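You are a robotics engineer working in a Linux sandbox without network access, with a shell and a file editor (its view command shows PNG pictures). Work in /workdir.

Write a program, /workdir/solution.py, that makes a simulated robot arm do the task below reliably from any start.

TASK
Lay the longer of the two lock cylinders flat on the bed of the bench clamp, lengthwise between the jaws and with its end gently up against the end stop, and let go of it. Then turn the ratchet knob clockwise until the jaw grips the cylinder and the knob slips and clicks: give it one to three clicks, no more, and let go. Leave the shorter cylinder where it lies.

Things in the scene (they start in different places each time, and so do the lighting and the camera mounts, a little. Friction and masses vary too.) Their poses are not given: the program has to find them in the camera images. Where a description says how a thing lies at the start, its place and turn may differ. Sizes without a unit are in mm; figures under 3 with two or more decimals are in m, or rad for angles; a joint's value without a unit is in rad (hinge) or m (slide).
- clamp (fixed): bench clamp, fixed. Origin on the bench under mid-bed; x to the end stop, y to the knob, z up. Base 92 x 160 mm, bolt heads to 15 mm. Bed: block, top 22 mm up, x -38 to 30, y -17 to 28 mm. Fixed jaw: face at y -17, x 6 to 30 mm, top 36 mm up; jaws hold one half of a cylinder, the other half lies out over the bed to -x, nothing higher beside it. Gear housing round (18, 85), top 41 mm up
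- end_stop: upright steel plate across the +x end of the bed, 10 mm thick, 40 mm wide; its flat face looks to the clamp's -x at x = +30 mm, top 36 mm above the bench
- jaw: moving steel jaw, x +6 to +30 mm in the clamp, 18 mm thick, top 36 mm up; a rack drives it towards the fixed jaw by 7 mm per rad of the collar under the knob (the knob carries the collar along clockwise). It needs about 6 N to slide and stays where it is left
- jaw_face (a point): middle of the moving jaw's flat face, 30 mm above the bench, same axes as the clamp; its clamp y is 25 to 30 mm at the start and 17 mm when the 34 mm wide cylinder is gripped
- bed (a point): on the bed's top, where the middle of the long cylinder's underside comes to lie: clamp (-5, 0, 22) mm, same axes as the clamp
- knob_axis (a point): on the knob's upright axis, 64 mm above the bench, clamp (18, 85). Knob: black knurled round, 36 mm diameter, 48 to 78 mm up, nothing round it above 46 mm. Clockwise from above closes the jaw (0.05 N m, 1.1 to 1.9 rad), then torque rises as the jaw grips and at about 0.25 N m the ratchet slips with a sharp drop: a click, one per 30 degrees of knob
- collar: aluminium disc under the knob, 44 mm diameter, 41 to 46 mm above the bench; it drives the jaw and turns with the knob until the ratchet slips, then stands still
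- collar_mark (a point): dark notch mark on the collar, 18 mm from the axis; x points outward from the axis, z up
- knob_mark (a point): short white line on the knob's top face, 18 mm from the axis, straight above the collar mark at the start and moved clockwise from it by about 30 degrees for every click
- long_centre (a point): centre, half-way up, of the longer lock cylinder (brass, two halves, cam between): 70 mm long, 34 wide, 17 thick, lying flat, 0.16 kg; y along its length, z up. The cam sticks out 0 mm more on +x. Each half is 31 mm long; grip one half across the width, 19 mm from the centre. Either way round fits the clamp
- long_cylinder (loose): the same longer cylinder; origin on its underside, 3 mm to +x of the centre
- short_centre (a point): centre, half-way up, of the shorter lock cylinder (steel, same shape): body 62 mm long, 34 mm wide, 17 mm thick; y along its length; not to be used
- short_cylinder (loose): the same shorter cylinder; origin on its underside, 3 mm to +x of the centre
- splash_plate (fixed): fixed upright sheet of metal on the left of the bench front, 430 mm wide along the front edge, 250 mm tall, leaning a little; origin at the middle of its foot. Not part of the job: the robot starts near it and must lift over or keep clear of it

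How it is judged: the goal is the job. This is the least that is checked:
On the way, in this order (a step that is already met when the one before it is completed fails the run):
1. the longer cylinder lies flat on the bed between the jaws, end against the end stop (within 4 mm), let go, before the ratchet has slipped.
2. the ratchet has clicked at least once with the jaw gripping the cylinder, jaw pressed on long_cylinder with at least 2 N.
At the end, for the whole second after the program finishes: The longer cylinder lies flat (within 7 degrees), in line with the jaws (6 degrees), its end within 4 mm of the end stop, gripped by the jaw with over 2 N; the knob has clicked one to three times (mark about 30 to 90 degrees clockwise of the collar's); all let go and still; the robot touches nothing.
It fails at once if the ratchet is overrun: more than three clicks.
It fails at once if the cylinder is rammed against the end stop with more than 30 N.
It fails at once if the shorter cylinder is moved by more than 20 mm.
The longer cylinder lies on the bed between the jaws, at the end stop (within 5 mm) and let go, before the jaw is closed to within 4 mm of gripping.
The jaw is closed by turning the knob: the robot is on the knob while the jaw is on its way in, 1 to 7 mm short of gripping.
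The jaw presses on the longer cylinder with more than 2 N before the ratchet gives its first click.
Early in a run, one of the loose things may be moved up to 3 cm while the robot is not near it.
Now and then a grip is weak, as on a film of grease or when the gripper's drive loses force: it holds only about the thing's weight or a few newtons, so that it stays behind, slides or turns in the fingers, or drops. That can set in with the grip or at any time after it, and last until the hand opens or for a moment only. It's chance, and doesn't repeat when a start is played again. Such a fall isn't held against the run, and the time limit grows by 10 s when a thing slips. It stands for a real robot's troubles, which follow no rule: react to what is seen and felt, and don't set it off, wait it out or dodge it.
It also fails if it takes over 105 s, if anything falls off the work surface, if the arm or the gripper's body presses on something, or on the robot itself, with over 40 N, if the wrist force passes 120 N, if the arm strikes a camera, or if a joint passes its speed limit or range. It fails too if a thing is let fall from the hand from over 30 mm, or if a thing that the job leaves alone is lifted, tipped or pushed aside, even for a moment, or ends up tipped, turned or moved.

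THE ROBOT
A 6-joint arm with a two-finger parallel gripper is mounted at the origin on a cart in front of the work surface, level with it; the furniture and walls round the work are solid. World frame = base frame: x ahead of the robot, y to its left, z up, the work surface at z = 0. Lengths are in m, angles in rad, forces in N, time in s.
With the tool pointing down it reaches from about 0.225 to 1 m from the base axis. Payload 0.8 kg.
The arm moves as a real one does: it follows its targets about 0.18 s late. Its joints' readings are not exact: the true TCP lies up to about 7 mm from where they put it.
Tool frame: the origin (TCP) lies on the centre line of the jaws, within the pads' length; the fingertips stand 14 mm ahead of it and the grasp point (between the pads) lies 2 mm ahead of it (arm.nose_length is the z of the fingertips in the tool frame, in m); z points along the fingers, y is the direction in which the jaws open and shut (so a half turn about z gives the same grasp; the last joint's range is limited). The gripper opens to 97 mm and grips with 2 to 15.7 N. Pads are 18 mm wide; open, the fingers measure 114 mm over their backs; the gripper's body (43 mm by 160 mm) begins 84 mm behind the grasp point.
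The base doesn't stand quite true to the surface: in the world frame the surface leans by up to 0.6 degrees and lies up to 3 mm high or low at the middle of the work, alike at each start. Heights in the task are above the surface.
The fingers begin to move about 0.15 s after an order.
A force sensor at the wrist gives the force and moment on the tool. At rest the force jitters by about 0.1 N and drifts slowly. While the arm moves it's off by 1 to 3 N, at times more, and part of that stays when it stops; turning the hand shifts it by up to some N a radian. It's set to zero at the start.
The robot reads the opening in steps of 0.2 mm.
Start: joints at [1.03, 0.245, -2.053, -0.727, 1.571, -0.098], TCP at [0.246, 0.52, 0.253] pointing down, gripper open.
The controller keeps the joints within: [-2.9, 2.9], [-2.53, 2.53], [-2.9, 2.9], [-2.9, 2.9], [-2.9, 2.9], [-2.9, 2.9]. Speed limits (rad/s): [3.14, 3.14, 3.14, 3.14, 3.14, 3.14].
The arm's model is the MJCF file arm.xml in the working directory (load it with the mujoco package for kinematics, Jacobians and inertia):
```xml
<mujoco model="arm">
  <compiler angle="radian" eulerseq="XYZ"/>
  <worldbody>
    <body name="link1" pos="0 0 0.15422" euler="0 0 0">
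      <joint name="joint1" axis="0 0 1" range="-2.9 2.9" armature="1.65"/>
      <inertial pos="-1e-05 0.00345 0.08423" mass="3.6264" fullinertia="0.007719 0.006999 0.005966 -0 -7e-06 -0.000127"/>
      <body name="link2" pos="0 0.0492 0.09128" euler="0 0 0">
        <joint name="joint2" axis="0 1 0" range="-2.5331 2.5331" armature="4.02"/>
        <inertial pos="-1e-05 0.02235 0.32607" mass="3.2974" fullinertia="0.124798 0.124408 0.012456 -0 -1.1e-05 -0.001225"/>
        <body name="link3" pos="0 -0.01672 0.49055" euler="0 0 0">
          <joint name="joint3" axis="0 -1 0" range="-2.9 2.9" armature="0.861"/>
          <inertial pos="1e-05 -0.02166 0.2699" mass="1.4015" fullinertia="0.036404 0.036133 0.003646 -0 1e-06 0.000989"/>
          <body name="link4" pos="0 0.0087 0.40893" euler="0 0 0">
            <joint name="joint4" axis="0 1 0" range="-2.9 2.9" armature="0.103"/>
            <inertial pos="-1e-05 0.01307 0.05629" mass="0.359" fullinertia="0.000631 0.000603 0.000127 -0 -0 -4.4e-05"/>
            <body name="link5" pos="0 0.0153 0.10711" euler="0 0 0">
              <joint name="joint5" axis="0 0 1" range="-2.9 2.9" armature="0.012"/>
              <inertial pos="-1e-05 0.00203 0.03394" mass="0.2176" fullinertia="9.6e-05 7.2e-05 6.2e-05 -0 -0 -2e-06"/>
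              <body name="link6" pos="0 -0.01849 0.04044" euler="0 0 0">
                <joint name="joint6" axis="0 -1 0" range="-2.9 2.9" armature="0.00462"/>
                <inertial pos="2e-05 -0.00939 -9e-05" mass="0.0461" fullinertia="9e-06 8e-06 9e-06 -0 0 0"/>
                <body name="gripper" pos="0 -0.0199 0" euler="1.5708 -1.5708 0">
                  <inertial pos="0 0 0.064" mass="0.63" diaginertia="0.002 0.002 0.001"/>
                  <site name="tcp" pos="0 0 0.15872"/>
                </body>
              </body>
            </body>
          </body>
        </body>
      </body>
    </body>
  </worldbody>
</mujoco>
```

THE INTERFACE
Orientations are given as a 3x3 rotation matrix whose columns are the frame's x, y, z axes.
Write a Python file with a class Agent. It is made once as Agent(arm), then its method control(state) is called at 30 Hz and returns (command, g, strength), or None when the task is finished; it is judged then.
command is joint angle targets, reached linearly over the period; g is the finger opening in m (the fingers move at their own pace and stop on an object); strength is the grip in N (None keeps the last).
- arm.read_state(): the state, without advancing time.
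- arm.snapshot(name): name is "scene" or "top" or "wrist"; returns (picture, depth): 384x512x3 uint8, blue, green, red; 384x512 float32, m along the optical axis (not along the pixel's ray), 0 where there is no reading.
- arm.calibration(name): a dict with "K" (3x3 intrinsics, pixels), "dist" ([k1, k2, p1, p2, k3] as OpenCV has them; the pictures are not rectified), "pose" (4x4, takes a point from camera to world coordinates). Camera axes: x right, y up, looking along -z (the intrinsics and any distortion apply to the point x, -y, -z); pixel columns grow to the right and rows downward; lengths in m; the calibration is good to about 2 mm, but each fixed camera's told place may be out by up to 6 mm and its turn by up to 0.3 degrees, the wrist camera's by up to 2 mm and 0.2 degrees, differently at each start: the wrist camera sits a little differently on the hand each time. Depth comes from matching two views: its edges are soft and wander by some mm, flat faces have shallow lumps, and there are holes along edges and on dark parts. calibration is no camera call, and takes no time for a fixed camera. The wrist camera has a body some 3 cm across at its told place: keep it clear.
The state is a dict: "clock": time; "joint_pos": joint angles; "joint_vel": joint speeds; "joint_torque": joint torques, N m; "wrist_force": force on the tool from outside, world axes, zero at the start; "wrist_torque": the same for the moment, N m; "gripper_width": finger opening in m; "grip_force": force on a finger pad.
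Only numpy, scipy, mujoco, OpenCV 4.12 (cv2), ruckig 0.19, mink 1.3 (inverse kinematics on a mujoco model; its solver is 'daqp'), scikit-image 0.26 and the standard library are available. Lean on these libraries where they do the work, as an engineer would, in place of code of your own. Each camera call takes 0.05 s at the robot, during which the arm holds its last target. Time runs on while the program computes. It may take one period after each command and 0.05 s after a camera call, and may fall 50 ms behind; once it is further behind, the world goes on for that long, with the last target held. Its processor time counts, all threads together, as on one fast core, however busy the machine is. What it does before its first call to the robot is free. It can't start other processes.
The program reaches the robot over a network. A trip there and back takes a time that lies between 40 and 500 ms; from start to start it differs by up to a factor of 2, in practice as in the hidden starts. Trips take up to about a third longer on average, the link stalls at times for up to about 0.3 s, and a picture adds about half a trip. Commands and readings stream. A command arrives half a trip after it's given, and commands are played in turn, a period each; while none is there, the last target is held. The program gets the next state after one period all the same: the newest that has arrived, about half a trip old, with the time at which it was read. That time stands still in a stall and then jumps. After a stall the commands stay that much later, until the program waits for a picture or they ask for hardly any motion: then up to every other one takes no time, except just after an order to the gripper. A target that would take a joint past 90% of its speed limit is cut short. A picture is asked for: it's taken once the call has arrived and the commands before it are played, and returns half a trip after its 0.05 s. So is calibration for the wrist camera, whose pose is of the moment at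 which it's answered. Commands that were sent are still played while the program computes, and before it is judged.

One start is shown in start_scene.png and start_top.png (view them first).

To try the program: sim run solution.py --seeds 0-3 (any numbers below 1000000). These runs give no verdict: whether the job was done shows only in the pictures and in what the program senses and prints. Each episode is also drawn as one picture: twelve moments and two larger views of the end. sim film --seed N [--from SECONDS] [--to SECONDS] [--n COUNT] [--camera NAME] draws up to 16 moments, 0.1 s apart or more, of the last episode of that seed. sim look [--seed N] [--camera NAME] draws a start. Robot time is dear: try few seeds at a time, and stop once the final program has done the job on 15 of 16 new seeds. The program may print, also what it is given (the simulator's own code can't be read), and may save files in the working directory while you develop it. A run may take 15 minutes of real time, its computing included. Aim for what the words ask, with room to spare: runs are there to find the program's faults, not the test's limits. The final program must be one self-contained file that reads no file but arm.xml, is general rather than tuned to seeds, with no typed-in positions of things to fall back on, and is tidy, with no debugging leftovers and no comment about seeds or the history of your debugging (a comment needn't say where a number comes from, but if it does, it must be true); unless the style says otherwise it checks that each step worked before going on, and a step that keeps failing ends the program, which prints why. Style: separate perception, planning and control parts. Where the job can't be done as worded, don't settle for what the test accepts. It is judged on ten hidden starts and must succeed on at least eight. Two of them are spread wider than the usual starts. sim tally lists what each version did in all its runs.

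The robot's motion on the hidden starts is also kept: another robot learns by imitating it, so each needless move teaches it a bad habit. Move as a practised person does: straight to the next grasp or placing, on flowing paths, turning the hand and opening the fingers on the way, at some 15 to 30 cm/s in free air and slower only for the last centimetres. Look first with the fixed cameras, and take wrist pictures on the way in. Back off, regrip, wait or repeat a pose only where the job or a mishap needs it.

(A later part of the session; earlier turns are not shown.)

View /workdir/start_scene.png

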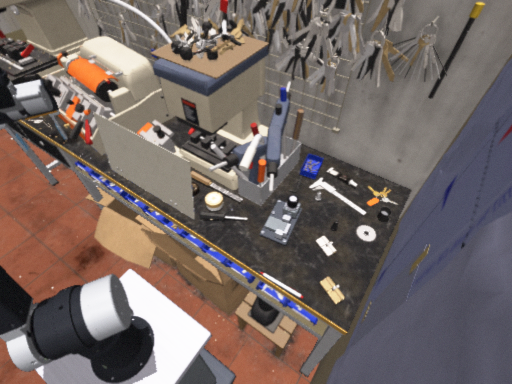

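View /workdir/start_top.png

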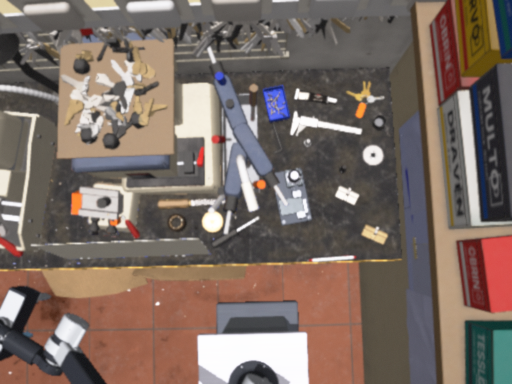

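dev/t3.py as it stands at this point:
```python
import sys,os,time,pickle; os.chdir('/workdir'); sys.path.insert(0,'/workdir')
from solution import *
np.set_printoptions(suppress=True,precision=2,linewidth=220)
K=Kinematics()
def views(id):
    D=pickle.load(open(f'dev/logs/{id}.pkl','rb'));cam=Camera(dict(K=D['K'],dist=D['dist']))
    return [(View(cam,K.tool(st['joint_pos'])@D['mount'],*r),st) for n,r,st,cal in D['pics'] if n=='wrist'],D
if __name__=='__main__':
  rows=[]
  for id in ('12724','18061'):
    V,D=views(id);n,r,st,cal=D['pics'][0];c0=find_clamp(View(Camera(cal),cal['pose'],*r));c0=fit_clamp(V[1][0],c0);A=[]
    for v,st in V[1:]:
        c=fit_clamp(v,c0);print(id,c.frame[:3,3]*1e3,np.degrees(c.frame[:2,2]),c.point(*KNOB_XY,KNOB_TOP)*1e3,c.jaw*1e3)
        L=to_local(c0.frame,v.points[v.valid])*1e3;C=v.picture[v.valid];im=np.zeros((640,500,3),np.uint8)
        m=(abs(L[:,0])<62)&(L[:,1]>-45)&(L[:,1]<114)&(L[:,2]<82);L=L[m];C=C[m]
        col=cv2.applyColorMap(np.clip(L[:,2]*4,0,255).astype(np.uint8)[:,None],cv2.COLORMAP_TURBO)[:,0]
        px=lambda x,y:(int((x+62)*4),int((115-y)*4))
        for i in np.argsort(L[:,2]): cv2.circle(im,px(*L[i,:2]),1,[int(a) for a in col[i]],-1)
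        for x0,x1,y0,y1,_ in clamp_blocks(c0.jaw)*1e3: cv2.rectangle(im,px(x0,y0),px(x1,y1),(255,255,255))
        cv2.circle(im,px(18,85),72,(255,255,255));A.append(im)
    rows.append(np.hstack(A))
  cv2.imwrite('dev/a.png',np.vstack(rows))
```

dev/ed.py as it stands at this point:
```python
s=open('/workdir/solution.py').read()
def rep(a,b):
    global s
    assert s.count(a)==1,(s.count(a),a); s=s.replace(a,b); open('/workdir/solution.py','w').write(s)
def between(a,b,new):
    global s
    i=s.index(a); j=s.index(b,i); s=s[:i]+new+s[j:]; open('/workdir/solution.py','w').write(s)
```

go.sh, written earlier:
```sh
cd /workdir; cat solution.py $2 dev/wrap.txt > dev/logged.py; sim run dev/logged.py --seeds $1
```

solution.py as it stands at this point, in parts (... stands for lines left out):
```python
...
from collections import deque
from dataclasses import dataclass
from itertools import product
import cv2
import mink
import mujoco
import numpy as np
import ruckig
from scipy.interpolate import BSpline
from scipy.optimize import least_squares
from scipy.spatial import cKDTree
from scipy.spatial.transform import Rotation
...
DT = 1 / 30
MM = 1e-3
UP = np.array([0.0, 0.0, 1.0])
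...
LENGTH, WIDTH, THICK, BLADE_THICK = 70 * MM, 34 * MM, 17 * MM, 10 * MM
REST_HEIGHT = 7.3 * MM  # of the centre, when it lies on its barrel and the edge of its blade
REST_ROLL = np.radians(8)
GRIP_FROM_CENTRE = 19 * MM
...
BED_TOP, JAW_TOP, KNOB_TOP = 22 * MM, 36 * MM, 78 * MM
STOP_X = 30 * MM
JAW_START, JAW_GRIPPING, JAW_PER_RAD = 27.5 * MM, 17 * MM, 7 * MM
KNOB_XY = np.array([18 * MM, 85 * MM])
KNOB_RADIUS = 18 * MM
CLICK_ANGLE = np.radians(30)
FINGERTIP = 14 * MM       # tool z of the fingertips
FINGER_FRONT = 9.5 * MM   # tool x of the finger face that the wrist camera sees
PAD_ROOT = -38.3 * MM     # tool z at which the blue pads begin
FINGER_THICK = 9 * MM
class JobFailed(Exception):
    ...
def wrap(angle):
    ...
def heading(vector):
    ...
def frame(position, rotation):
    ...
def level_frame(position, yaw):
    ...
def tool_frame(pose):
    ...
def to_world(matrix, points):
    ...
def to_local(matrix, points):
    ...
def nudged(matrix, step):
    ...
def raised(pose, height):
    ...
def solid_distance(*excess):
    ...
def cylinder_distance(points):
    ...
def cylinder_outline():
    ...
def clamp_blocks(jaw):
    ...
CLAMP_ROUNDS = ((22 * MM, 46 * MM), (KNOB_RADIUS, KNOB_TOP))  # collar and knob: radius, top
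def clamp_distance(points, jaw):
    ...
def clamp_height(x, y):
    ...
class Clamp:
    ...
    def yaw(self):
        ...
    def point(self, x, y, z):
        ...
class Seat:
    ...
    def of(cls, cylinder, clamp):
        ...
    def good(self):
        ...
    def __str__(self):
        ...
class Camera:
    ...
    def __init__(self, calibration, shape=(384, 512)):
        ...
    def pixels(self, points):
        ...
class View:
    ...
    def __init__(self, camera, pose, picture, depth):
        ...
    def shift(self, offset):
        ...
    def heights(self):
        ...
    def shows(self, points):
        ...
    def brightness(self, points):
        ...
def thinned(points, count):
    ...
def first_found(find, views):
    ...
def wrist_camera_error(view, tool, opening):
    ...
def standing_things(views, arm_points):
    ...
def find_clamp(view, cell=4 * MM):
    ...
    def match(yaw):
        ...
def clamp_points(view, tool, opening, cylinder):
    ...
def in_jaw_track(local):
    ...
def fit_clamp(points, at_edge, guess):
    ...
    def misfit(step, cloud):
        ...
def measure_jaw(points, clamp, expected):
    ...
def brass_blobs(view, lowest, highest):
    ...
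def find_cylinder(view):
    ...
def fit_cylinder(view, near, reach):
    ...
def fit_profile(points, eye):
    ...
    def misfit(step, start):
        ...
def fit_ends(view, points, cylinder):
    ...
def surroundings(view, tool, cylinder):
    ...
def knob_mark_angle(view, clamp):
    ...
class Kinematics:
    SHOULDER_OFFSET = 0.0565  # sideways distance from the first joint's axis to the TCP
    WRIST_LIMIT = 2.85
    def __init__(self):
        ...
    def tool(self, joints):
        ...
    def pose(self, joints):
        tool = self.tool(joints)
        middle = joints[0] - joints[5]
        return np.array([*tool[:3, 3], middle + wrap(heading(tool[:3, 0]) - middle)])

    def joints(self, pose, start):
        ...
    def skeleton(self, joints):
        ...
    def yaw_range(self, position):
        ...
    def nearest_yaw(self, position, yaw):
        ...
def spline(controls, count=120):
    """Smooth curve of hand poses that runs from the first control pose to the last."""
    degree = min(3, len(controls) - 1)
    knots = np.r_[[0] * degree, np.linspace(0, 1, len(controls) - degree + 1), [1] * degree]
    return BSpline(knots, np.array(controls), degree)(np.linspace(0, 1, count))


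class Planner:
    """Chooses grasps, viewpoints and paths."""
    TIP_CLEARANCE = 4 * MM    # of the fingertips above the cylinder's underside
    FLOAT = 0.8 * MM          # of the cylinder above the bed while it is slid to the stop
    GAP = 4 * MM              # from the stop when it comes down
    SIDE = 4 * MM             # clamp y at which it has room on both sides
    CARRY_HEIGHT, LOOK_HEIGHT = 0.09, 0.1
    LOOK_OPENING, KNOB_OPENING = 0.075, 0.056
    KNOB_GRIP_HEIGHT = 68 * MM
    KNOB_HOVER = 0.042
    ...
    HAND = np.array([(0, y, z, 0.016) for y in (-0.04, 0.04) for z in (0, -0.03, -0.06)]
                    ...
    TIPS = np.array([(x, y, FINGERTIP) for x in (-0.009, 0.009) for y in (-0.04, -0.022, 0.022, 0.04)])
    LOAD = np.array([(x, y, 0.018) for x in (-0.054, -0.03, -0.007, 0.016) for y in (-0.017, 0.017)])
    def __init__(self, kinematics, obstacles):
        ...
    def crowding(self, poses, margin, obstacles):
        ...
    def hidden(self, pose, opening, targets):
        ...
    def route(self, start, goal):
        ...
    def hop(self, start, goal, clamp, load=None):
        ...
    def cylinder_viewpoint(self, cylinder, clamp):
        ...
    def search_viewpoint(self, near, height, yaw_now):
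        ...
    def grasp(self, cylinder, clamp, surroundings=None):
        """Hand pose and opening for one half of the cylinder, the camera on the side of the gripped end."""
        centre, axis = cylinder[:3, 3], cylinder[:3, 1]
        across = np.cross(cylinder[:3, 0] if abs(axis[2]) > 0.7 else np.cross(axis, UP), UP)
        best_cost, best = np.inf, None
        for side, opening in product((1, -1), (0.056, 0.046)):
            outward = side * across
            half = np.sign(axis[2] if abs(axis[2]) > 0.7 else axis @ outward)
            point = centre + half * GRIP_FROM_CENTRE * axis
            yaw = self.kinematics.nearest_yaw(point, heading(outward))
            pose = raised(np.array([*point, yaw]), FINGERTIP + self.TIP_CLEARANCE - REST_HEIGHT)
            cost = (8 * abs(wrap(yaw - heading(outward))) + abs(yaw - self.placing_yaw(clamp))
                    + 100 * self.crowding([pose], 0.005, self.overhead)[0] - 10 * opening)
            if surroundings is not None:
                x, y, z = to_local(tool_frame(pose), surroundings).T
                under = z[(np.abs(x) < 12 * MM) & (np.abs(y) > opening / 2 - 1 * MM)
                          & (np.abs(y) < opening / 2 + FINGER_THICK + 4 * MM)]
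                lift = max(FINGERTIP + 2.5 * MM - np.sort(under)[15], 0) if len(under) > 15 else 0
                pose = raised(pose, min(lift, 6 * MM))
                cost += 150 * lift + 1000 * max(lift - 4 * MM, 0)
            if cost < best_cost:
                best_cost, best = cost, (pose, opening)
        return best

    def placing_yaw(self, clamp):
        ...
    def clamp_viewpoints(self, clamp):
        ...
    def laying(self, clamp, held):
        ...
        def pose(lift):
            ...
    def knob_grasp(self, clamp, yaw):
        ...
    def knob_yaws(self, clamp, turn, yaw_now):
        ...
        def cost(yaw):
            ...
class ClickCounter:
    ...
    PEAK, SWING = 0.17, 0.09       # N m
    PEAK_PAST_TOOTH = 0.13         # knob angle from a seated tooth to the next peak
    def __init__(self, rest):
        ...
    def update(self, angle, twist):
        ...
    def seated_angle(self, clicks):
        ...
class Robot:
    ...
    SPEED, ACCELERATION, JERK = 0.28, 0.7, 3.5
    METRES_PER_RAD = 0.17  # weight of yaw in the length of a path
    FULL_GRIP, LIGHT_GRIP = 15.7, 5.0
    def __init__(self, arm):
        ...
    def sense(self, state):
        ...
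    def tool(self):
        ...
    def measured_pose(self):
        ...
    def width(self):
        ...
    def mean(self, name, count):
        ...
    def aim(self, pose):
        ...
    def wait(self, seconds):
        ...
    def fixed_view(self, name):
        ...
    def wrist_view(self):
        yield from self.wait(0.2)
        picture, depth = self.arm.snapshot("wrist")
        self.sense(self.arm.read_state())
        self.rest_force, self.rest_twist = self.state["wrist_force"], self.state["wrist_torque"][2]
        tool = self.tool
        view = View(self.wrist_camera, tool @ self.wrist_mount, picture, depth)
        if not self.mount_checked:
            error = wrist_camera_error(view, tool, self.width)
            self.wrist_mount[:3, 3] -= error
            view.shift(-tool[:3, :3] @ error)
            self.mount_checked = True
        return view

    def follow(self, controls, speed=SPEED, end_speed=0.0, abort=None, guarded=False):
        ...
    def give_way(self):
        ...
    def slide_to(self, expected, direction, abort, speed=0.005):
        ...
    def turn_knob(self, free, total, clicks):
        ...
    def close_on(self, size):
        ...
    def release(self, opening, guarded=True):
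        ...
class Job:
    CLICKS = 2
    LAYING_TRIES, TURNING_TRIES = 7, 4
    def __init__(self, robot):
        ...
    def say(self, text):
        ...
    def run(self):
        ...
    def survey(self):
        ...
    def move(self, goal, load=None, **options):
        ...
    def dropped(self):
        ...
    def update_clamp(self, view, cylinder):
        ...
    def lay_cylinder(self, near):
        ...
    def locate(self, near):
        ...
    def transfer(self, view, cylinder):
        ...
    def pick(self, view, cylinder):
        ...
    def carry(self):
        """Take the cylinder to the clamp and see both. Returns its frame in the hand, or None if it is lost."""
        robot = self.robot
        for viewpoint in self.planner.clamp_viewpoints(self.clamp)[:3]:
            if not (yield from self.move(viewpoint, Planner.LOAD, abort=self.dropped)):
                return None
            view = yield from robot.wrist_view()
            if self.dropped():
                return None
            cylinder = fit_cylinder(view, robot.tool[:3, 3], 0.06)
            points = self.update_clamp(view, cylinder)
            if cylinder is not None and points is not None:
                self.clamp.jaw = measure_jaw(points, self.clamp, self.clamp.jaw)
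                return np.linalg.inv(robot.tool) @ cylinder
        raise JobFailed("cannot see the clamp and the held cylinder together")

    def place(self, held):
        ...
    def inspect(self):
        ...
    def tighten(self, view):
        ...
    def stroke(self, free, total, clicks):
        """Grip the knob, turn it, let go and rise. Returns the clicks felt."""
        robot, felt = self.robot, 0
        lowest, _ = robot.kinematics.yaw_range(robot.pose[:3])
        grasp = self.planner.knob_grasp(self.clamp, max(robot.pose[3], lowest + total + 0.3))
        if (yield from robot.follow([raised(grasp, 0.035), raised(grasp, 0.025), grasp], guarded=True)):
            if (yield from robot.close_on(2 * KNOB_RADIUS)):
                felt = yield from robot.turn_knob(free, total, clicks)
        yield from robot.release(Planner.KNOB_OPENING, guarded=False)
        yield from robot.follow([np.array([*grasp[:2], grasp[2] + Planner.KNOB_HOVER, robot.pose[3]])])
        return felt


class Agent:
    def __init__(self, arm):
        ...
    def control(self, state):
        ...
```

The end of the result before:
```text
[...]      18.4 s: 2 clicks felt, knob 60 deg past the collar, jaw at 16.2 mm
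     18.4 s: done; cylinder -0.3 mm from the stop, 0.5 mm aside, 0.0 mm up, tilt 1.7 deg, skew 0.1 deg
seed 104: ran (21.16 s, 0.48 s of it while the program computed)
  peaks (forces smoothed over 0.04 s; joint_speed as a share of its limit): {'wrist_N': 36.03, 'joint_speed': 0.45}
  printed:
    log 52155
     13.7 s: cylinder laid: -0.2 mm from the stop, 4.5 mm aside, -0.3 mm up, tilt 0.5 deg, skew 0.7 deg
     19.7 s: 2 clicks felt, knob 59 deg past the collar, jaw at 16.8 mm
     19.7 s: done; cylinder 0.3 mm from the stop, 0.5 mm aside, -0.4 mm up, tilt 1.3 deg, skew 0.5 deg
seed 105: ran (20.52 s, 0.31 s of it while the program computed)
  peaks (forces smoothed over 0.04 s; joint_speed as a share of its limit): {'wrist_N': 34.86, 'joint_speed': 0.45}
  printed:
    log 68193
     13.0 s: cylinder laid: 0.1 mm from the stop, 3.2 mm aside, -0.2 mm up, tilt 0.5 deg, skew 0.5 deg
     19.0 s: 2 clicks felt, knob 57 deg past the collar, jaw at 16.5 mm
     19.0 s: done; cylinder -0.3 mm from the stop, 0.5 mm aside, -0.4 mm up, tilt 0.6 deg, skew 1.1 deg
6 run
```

```bash
cd /workdir; python dev/plot.py 62485,04024,52155 7 20; cat > dev/t8.py <<'E'
from t3 import *
np.set_printoptions(suppress=True,precision=1,linewidth=200)
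for id in sys.argv[1].split(','):
    V,D=views(id);L=D['log'];n,r,st,cal=D['pics'][0];c=find_clamp(View(Camera(cal),cal['pose'],*r));v,st=V[1];T=K.tool(st['joint_pos']);y=fit_cylinder(v,T[:3,3],.06);p,e=clamp_points(v,T,st['gripper_width'],y);c.frame=fit_clamp(p,e,c);h=np.linalg.inv(T)@y
    print(id,'jaw',measure_jaw(p,c,.0275)*1e3,'yaw',np.degrees(c.yaw),h[:3,3]*1e3,h[:3,1]*100,h[:3,0]*100)
    for s,cm,g,m in L[::2]:
        if st['clock']<s['clock']<st['clock']+2.2: print(round(s['clock'],2),to_local(c.frame,cm[:3])*1e3,to_local(c.frame,m[:3])*1e3,s['wrist_force'],round(s['gripper_width']*1e3,1),Seat.of(K.tool(s['joint_pos'])@h,c))
E
cd dev; python t8.py 62485,52155
```

View /workdir/dev/a.png

```text
62485 jaw 27.25 yaw -81.52343176339203 [-16.    0.3  17.3] [-97.4  -0.2  22.5] [ -6.9  95.4 -29.2]
8.03 [55.5 15.1 93.9] [55.5 14.6 93.6] [ 0.1  0.1 -1.8] 32.2 -75.6 mm from the stop, 14.7 mm aside, 47.0 mm up, tilt 16.1 deg, skew 0.5 deg
8.1 [55.5 15.1 95.1] [55.5 14.8 93.7] [ 0.1  0.1 -1.9] 32.2 -75.6 mm from the stop, 14.9 mm aside, 47.1 mm up, tilt 16.1 deg, skew 0.5 deg
8.18 [55.3 15.  98.4] [55.5 14.9 93.7] [ 0.   0.1 -1.7] 32.2 -75.6 mm from the stop, 15.0 mm aside, 47.1 mm up, tilt 16.1 deg, skew 0.5 deg
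8.24 [ 51.7  14.5 103. ] [55.5 14.9 93.7] [ 0.1  0.2 -1.7] 32.2 -75.6 mm from the stop, 15.0 mm aside, 47.1 mm up, tilt 16.1 deg, skew 0.5 deg
8.3 [ 42.9  13.2 104.8] [55.4 14.9 93.6] [ 0.2  0.3 -1.5] 32.2 -75.5 mm from the stop, 15.0 mm aside, 47.0 mm up, tilt 16.1 deg, skew 0.5 deg
8.37 [ 32.   11.7 105.5] [55.2 14.6 93.3] [ 0.5  0.2 -1.4] 32.2 -75.2 mm from the stop, 14.7 mm aside, 46.7 mm up, tilt 16.1 deg, skew 0.5 deg
8.43 [ 20.2  10.  105.6] [54.3 14.  93.1] [ 0.1 -0.1 -2.6] 32.2 -74.3 mm from the stop, 14.0 mm aside, 46.4 mm up, tilt 16.1 deg, skew 0.5 deg
8.51 [  8.4   8.4 105.2] [52.5 15.5 97.1] [-0.6 -0.3 -2.5] 32.2 -72.6 mm from the stop, 15.6 mm aside, 50.4 mm up, tilt 16.1 deg, skew 0.4 deg
8.57 [ -3.4   6.7 104. ] [ 48.5  16.7 101.3] [ 0.4 -1.1 -2.3] 32.2 -68.6 mm from the stop, 16.9 mm aside, 54.8 mm up, tilt 16.1 deg, skew 0.3 deg
8.64 [-15.1   5.1 101.5] [ 38.3  14.9 104. ] [ 0.2 -0.  -0.9] 32.2 -58.4 mm from the stop, 15.2 mm aside, 57.4 mm up, tilt 16.1 deg, skew 0.3 deg
8.71 [-25.1   3.8  95.4] [ 27.2  12.7 104.8] [-0.2  0.5 -0.6] 32.2 -47.3 mm from the stop, 13.0 mm aside, 58.2 mm up, tilt 16.1 deg, skew 0.2 deg
8.77 [-28.7   3.3  84.4] [ 16.8  10.8 104.9] [-0.3 -1.  -1. ] 32.2 -36.9 mm from the stop, 11.1 mm aside, 58.3 mm up, tilt 16.1 deg, skew 0.1 deg
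8.84 [-28.5   3.3  73.8] [  3.4   8.7 104.1] [ 0.3  0.1 -2. ] 32.2 -23.5 mm from the stop, 9.1 mm aside, 57.5 mm up, tilt 16.1 deg, skew 0.0 deg
8.9 [-27.7   3.3  65.4] [ -6.6   7.3 102.4] [-0.6  1.3 -1.5] 32.2 -13.5 mm from the stop, 7.8 mm aside, 55.8 mm up, tilt 16.1 deg, skew 0.1 deg
8.97 [-27.    3.4  59.9] [-16.3   6.3 100.2] [-0.6  1.   0.1] 32.2 -3.9 mm from the stop, 7.0 mm aside, 53.7 mm up, tilt 16.2 deg, skew 0.2 deg
9.03 [-26.6   3.4  57.3] [-22.4   6.2  95.3] [ 0.   0.  -0.1] 32.2 2.2 mm from the stop, 7.0 mm aside, 48.8 mm up, tilt 16.2 deg, skew 0.4 deg
9.1 [-26.5   3.4  56.4] [-25.7   5.8  87. ] [ 0.5 -0.9 -1. ] 32.2 5.4 mm from the stop, 6.7 mm aside, 40.5 mm up, tilt 16.2 deg, skew 0.4 deg
9.18 [-26.5   3.4  56.3] [-27.1   5.2  77.1] [ 0.5 -0.3 -1.2] 32.2 6.9 mm from the stop, 6.0 mm aside, 30.6 mm up, tilt 16.2 deg, skew 0.4 deg
9.23 [-26.5   3.4  56.2] [-27.3   4.9  70.6] [-0.6 -1.1 -2.3] 32.2 7.1 mm from the stop, 5.7 mm aside, 24.0 mm up, tilt 16.2 deg, skew 0.4 deg
9.29 [-26.5   3.4  55. ] [-27.5   4.6  65.4] [-0.6 -0.2 -0.5] 32.2 7.3 mm from the stop, 5.3 mm aside, 18.8 mm up, tilt 16.1 deg, skew 0.3 deg
9.37 [-26.3   3.4  52.8] [-27.6   4.4  61.1] [ 0.1  0.2 -1.9] 32.2 7.5 mm from the stop, 5.1 mm aside, 14.5 mm up, tilt 16.1 deg, skew 0.3 deg
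9.43 [-26.1   3.5  50.5] [-27.7   4.3  59.1] [ 0.3  0.5 -2.3] 32.2 7.5 mm from the stop, 5.0 mm aside, 12.5 mm up, tilt 16.1 deg, skew 0.3 deg
9.51 [-25.9   3.5  48.2] [-27.7   4.4  57.9] [ 0.1 -0.4 -1.6] 32.2 7.5 mm from the stop, 5.0 mm aside, 11.3 mm up, tilt 16.1 deg, skew 0.3 deg
9.57 [-25.6   3.5  46.1] [-27.6   4.4  56.8] [ 0.2  0.4 -1.6] 32.2 7.5 mm from the stop, 5.1 mm aside, 10.2 mm up, tilt 16.1 deg, skew 0.3 deg
9.64 [-25.5   3.5  44.9] [-27.6   4.5  54.9] [-0.   0.5  0.4] 32.3 7.5 mm from the stop, 5.2 mm aside, 8.3 mm up, tilt 16.1 deg, skew 0.3 deg
9.7 [-25.4   3.5  44.8] [-27.6   4.6  53. ] [0.4 0.7 1.1] 32.3 7.5 mm from the stop, 5.2 mm aside, 6.4 mm up, tilt 16.1 deg, skew 0.3 deg
9.77 [-25.3   3.5  44.8] [-27.7   4.4  50.5] [-0.1  0.8  1.2] 32.3 7.5 mm from the stop, 5.1 mm aside, 4.0 mm up, tilt 16.1 deg, skew 0.3 deg
9.83 [-24.4   3.5  44.8] [-27.5   4.2  48.2] [-0.4  1.2  1.7] 32.2 7.4 mm from the stop, 4.8 mm aside, 1.6 mm up, tilt 16.1 deg, skew 0.3 deg
9.91 [-23.6   3.5  44.8] [-26.9   4.2  46.7] [-1.6  1.2 11. ] 28.8 6.8 mm from the stop, 4.8 mm aside, 0.1 mm up, tilt 16.1 deg, skew 0.2 deg
9.97 [-26.5   4.5  49.7] [-26.5   4.5  46.7] [-1.7  3.2 12.3] 28.8 6.3 mm from the stop, 5.1 mm aside, 0.1 mm up, tilt 16.2 deg, skew 0.2 deg
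10.03 [-26.2   4.5  49.7] [-26.2   4.6  46.7] [-1.4  3.3 12. ] 28.8 6.1 mm from the stop, 5.2 mm aside, 0.1 mm up, tilt 16.2 deg, skew 0.2 deg
10.1 [-25.9   4.6  49.7] [-25.9   4.6  46.7] [-0.3  3.5 12.1] 28.8 5.8 mm from the stop, 5.2 mm aside, 0.1 mm up, tilt 16.2 deg, skew 0.2 deg
52155 jaw 28.25 yaw -101.92273985897019 [-16.1   0.3  10.6] [100.    0.4  -1.2] [ -0.6  99.1 -13.7]
9.07 [77.   2.  93.8] [77.5  1.5 93.9] [ 0.1 -0.3 -1.4] 33.5 -98.5 mm from the stop, 1.8 mm aside, 53.9 mm up, tilt 1.0 deg, skew 0.3 deg
9.15 [75.8  2.  93.8] [77.3  1.6 93.7] [-0.1 -0.3 -1.2] 33.5 -98.4 mm from the stop, 1.9 mm aside, 53.8 mm up, tilt 1.0 deg, skew 0.3 deg
9.22 [72.5  2.  93.8] [77.3  1.7 93.7] [-0.1 -0.2 -1.1] 33.5 -98.3 mm from the stop, 2.0 mm aside, 53.8 mm up, tilt 1.0 deg, skew 0.3 deg
9.28 [66.3  2.1 93.7] [77.2  1.8 93.7] [ 0. -0. -1.] 33.5 -98.2 mm from the stop, 2.1 mm aside, 53.8 mm up, tilt 1.0 deg, skew 0.3 deg
9.35 [57.2  2.2 93.5] [77.2  1.8 93.7] [-0.1 -0.2 -1.2] 33.5 -98.2 mm from the stop, 2.1 mm aside, 53.8 mm up, tilt 1.0 deg, skew 0.3 deg
9.43 [46.2  2.3 93.1] [76.8  1.9 93.7] [-0.1 -0.2 -1.3] 33.5 -97.9 mm from the stop, 2.2 mm aside, 53.8 mm up, tilt 1.0 deg, skew 0.3 deg
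9.49 [34.4  2.4 92.3] [75.8  2.1 93.7] [-0.  -0.5 -1.3] 33.5 -96.8 mm from the stop, 2.3 mm aside, 53.8 mm up, tilt 1.0 deg, skew 0.3 deg
9.55 [22.4  2.5 91.1] [73.6  2.4 93.7] [-0.5 -0.6 -1.2] 33.5 -94.7 mm from the stop, 2.7 mm aside, 53.8 mm up, tilt 1.0 deg, skew 0.3 deg
9.62 [10.6  2.6 89.2] [68.4  3.2 93.8] [-0.6 -0.3 -1.9] 33.5 -89.4 mm from the stop, 3.4 mm aside, 53.8 mm up, tilt 1.0 deg, skew 0.3 deg
9.69 [-1.   2.8 86.2] [61.3  4.6 94.1] [-0.   0.1 -2.2] 33.5 -82.3 mm from the stop, 4.8 mm aside, 54.1 mm up, tilt 1.0 deg, skew 0.3 deg
9.75 [-12.1   2.9  81.5] [53.3  5.7 94.3] [ 0.5 -0.4 -0.3] 33.5 -74.3 mm from the stop, 6.1 mm aside, 54.4 mm up, tilt 1.1 deg, skew 0.3 deg
9.82 [-21.1   3.1  73.9] [41.   5.4 93.7] [ 1.  -0.7 -1.6] 33.5 -62.0 mm from the stop, 5.8 mm aside, 53.8 mm up, tilt 1.1 deg, skew 0.2 deg
9.89 [-25.6   3.2  63.6] [29.3  4.9 93. ] [ 0.4 -0.9 -1.7] 33.5 -50.3 mm from the stop, 5.3 mm aside, 53.1 mm up, tilt 1.1 deg, skew 0.2 deg
9.94 [-26.3   3.4  54. ] [20.5  4.9 92. ] [-0.4 -1.5 -1.4] 33.5 -41.5 mm from the stop, 5.4 mm aside, 52.1 mm up, tilt 1.1 deg, skew 0.1 deg
10.03 [-25.9   3.4  47. ] [ 6.2  5.2 89.3] [-1.1 -1.  -1.9] 33.5 -27.2 mm from the stop, 5.7 mm aside, 49.4 mm up, tilt 1.2 deg, skew 0.0 deg
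10.09 [-25.4   3.5  43.1] [-4.4  5.5 85.6] [-0.6 -1.3 -0.6] 33.5 -16.6 mm from the stop, 6.0 mm aside, 45.7 mm up, tilt 1.2 deg, skew 0.0 deg
10.16 [-25.2   3.5  41.4] [-13.6   5.4  79.4] [-0.4  1.   0.7] 33.5 -7.4 mm from the stop, 6.0 mm aside, 39.5 mm up, tilt 1.2 deg, skew 0.1 deg
10.22 [-25.2   3.5  41.1] [-19.5   5.   72. ] [ 0.3  1.2 -1.8] 33.5 -1.6 mm from the stop, 5.6 mm aside, 32.0 mm up, tilt 1.1 deg, skew 0.1 deg
10.29 [-25.2   3.5  41.1] [-23.8   4.4  61.5] [0.4 0.2 0.3] 33.5 2.7 mm from the stop, 5.0 mm aside, 21.6 mm up, tilt 1.1 deg, skew 0.1 deg
10.35 [-24.6   3.5  41.1] [-25.2   4.   54.3] [ 0.7 -0.  -1.5] 33.5 4.1 mm from the stop, 4.6 mm aside, 14.4 mm up, tilt 1.0 deg, skew 0.1 deg
10.43 [-23.7   3.5  41.1] [-25.7   3.6  47.4] [ 0.5 -0.1 -2.2] 33.5 4.6 mm from the stop, 4.1 mm aside, 7.4 mm up, tilt 1.0 deg, skew 0.1 deg
10.48 [-23.2   3.5  41.1] [-25.7   3.4  44.1] [ 0.2 -0.1 -1.1] 33.5 4.6 mm from the stop, 3.9 mm aside, 4.1 mm up, tilt 0.9 deg, skew 0.1 deg
10.55 [-23.    3.5  41.1] [-25.7   3.4  42.3] [-0.   0.2 -1.5] 33.5 4.6 mm from the stop, 3.9 mm aside, 2.4 mm up, tilt 1.0 deg, skew 0.1 deg
10.62 [-22.7   3.5  41.1] [-25.7   3.6  41.8] [ 0.4  0.2 -1.5] 33.5 4.6 mm from the stop, 4.1 mm aside, 1.8 mm up, tilt 1.0 deg, skew 0.1 deg
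10.69 [-22.3   3.5  41.1] [-25.6   3.8  41.7] [ 0.2  0.2 -1.2] 33.5 4.6 mm from the stop, 4.3 mm aside, 1.8 mm up, tilt 1.0 deg, skew 0.1 deg
10.76 [-22.    3.5  41.1] [-25.6   3.8  41.7] [ 0.   0.1 -1.2] 33.5 4.6 mm from the stop, 4.3 mm aside, 1.8 mm up, tilt 1.0 deg, skew 0.1 deg
10.82 [-21.7   3.5  41.1] [-25.6   3.8  41.7] [ 0.1  0.3 -1.3] 33.5 4.6 mm from the stop, 4.3 mm aside, 1.7 mm up, tilt 1.0 deg, skew 0.1 deg
10.89 [-21.3   3.5  41.1] [-25.6   3.7  41.6] [-0.   0.1 -1.4] 33.5 4.6 mm from the stop, 4.3 mm aside, 1.6 mm up, tilt 1.0 deg, skew 0.1 deg
10.96 [-21.    3.5  41.1] [-25.2   3.6  41.5] [ 0.5  0.2 -1.1] 33.5 4.1 mm from the stop, 4.2 mm aside, 1.5 mm up, tilt 1.0 deg, skew 0.2 deg
11.01 [-20.7   3.5  41.1] [-24.6   3.6  41.4] [ 0.2  0.3 -1.4] 33.5 3.6 mm from the stop, 4.2 mm aside, 1.4 mm up, tilt 1.0 deg, skew 0.1 deg
11.08 [-20.3   3.5  41.1] [-23.7   3.6  41.3] [-0.3  0.5 -1.4] 33.5 2.7 mm from the stop, 4.2 mm aside, 1.3 mm up, tilt 1.0 deg, skew 0.1 deg
11.15 [-20.    3.5  41.1] [-22.9   3.6  41.2] [ 0.1  0.3 -1.6] 33.5 1.9 mm from the stop, 4.1 mm aside, 1.3 mm up, tilt 1.0 deg, skew 0.1 deg
```

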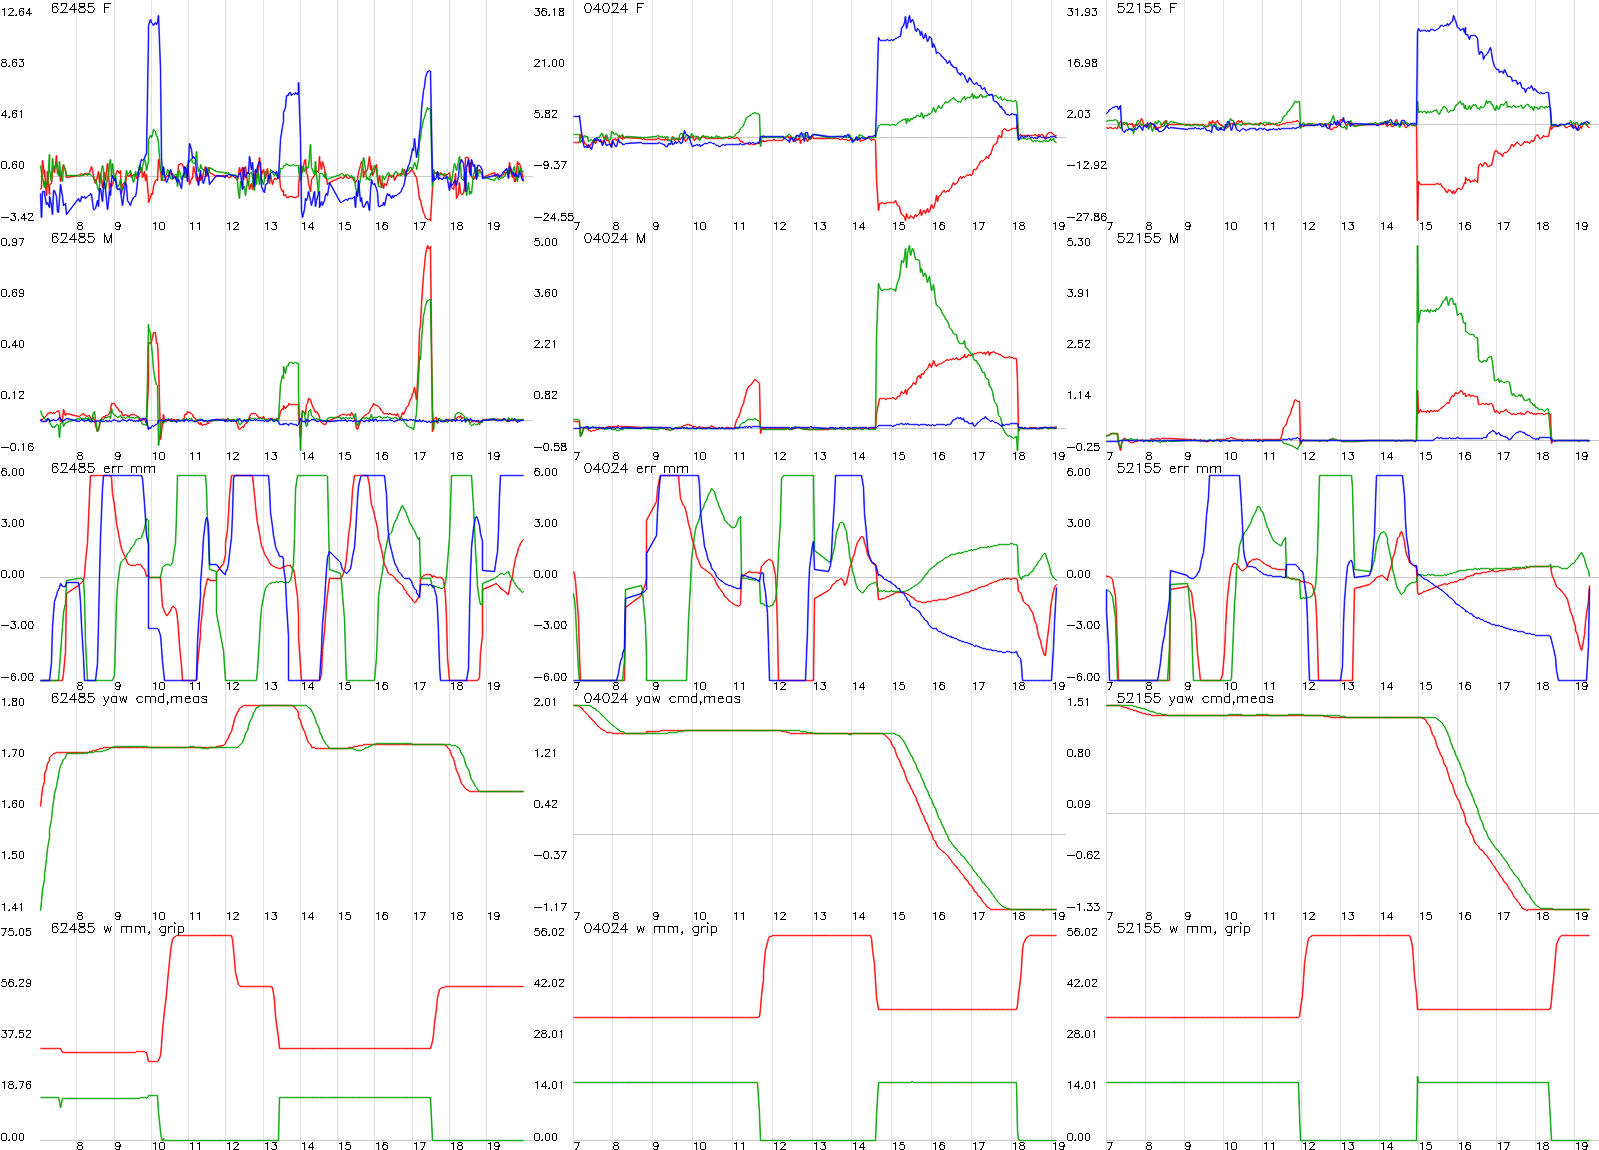

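```bash
cd /workdir/dev; python - <<'E'
from ed import *
rep("TIP_CLEARANCE = 4 * MM    #","TIP_CLEARANCE = 2.5 * MM  #")
rep("max(FINGERTIP + 2.5 * MM - np.sort","max(FINGERTIP + 1.2 * MM - np.sort")
rep('''        tool = self.tool
        view = View(''','''        # The arm is still settling, and the picture is a little older than the reading.
        tool = self.kinematics.tool(self.state["joint_pos"] - 0.15 * np.asarray(self.state["joint_vel"]))
        view = View(''')
rep("return np.linalg.inv(robot.tool) @ cylinder","return robot.wrist_mount @ np.linalg.inv(view.pose) @ cylinder")
rep('''grasp], guarded=True)):
''','''grasp], guarded=True)):
            yield from robot.wait(0.1)  # the knob is fixed: be on its axis before the fingers reach it
''')
E
cd ..; bash dev/go.sh 100-105 | grep -v drawn
```

```text
seed 100: ran (20.32 s, 0.39 s of it while the program computed)
  peaks (forces smoothed over 0.04 s; joint_speed as a share of its limit): {'wrist_N': 18.61, 'joint_speed': 0.45}
  printed:
    log 87769
     13.0 s: cylinder laid: 0.0 mm from the stop, 2.9 mm aside, -0.3 mm up, tilt 0.8 deg, skew 0.7 deg
     18.8 s: 2 clicks felt, knob 60 deg past the collar, jaw at 16.8 mm
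     18.8 s: done; cylinder -1.1 mm from the stop, 1.1 mm aside, -0.5 mm up, tilt 1.1 deg, skew 1.1 deg
seed 101: ran (20.97 s, 0.35 s of it while the program computed)
  peaks (forces smoothed over 0.04 s; joint_speed as a share of its limit): {'wrist_N': 17.16, 'joint_speed': 0.45}
  printed:
    log 04024
     13.4 s: cylinder laid: -0.0 mm from the stop, 2.6 mm aside, -0.2 mm up, tilt 0.8 deg, skew 0.4 deg
     19.5 s: 2 clicks felt, knob 62 deg past the collar, jaw at 16.0 mm
     19.5 s: done; cylinder -0.0 mm from the stop, 0.1 mm aside, -0.2 mm up, tilt 0.9 deg, skew 0.7 deg
seed 102: ran (19.46 s, 0.39 s of it while the program computed)
  peaks (forces smoothed over 0.04 s; joint_speed as a share of its limit): {'wrist_N': 15.74, 'joint_speed': 0.45}
  printed:
    log 62485
     12.2 s: cylinder laid: -0.6 mm from the stop, 2.3 mm aside, -0.4 mm up, tilt 0.9 deg, skew 0.2 deg
     18.1 s: 2 clicks felt, knob 60 deg past the collar, jaw at 16.8 mm
     18.1 s: done; cylinder -0.1 mm from the stop, 0.3 mm aside, -0.4 mm up, tilt 1.0 deg, skew 1.0 deg
seed 103: ran (19.93 s, 0.42 s of it while the program computed)
  peaks (forces smoothed over 0.04 s; joint_speed as a share of its limit): {'wrist_N': 9.53, 'joint_speed': 0.45}
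  printed:
    log 60492
     12.6 s: cylinder laid: -0.0 mm from the stop, 2.9 mm aside, -0.3 mm up, tilt 0.5 deg, skew 0.1 deg
     18.4 s: 2 clicks felt, knob 61 deg past the collar, jaw at 17.0 mm
     18.4 s: done; cylinder -0.7 mm from the stop, 1.4 mm aside, -0.4 mm up, tilt 2.8 deg, skew 1.1 deg
seed 104: ran (21.11 s, 0.44 s of it while the program computed)
  peaks (forces smoothed over 0.04 s; joint_speed as a share of its limit): {'wrist_N': 16.7, 'joint_speed': 0.45}
  printed:
    log 52155
     13.5 s: cylinder laid: 0.1 mm from the stop, 4.5 mm aside, -0.2 mm up, tilt 0.5 deg, skew 1.9 deg
     19.6 s: 2 clicks felt, knob 58 deg past the collar, jaw at 16.5 mm
     19.6 s: done; cylinder -0.0 mm from the stop, 0.5 mm aside, -0.5 mm up, tilt 1.7 deg, skew 1.6 deg
seed 105: ran (21.19 s, 0.31 s of it while the program computed)
  peaks (forces smoothed over 0.04 s; joint_speed as a share of its limit): {'wrist_N': 10.15, 'joint_speed': 0.49}
  printed:
    log 68193
     13.6 s: cylinder laid: 0.2 mm from the stop, 2.8 mm aside, -0.2 mm up, tilt 1.0 deg, skew 0.2 deg
     19.7 s: 2 clicks felt, knob 52 deg past the collar, jaw at 16.2 mm
     19.7 s: done; cylinder -0.8 mm from the stop, -0.0 mm aside, -0.2 mm up, tilt 0.2 deg, skew 0.0 deg
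6 run
```

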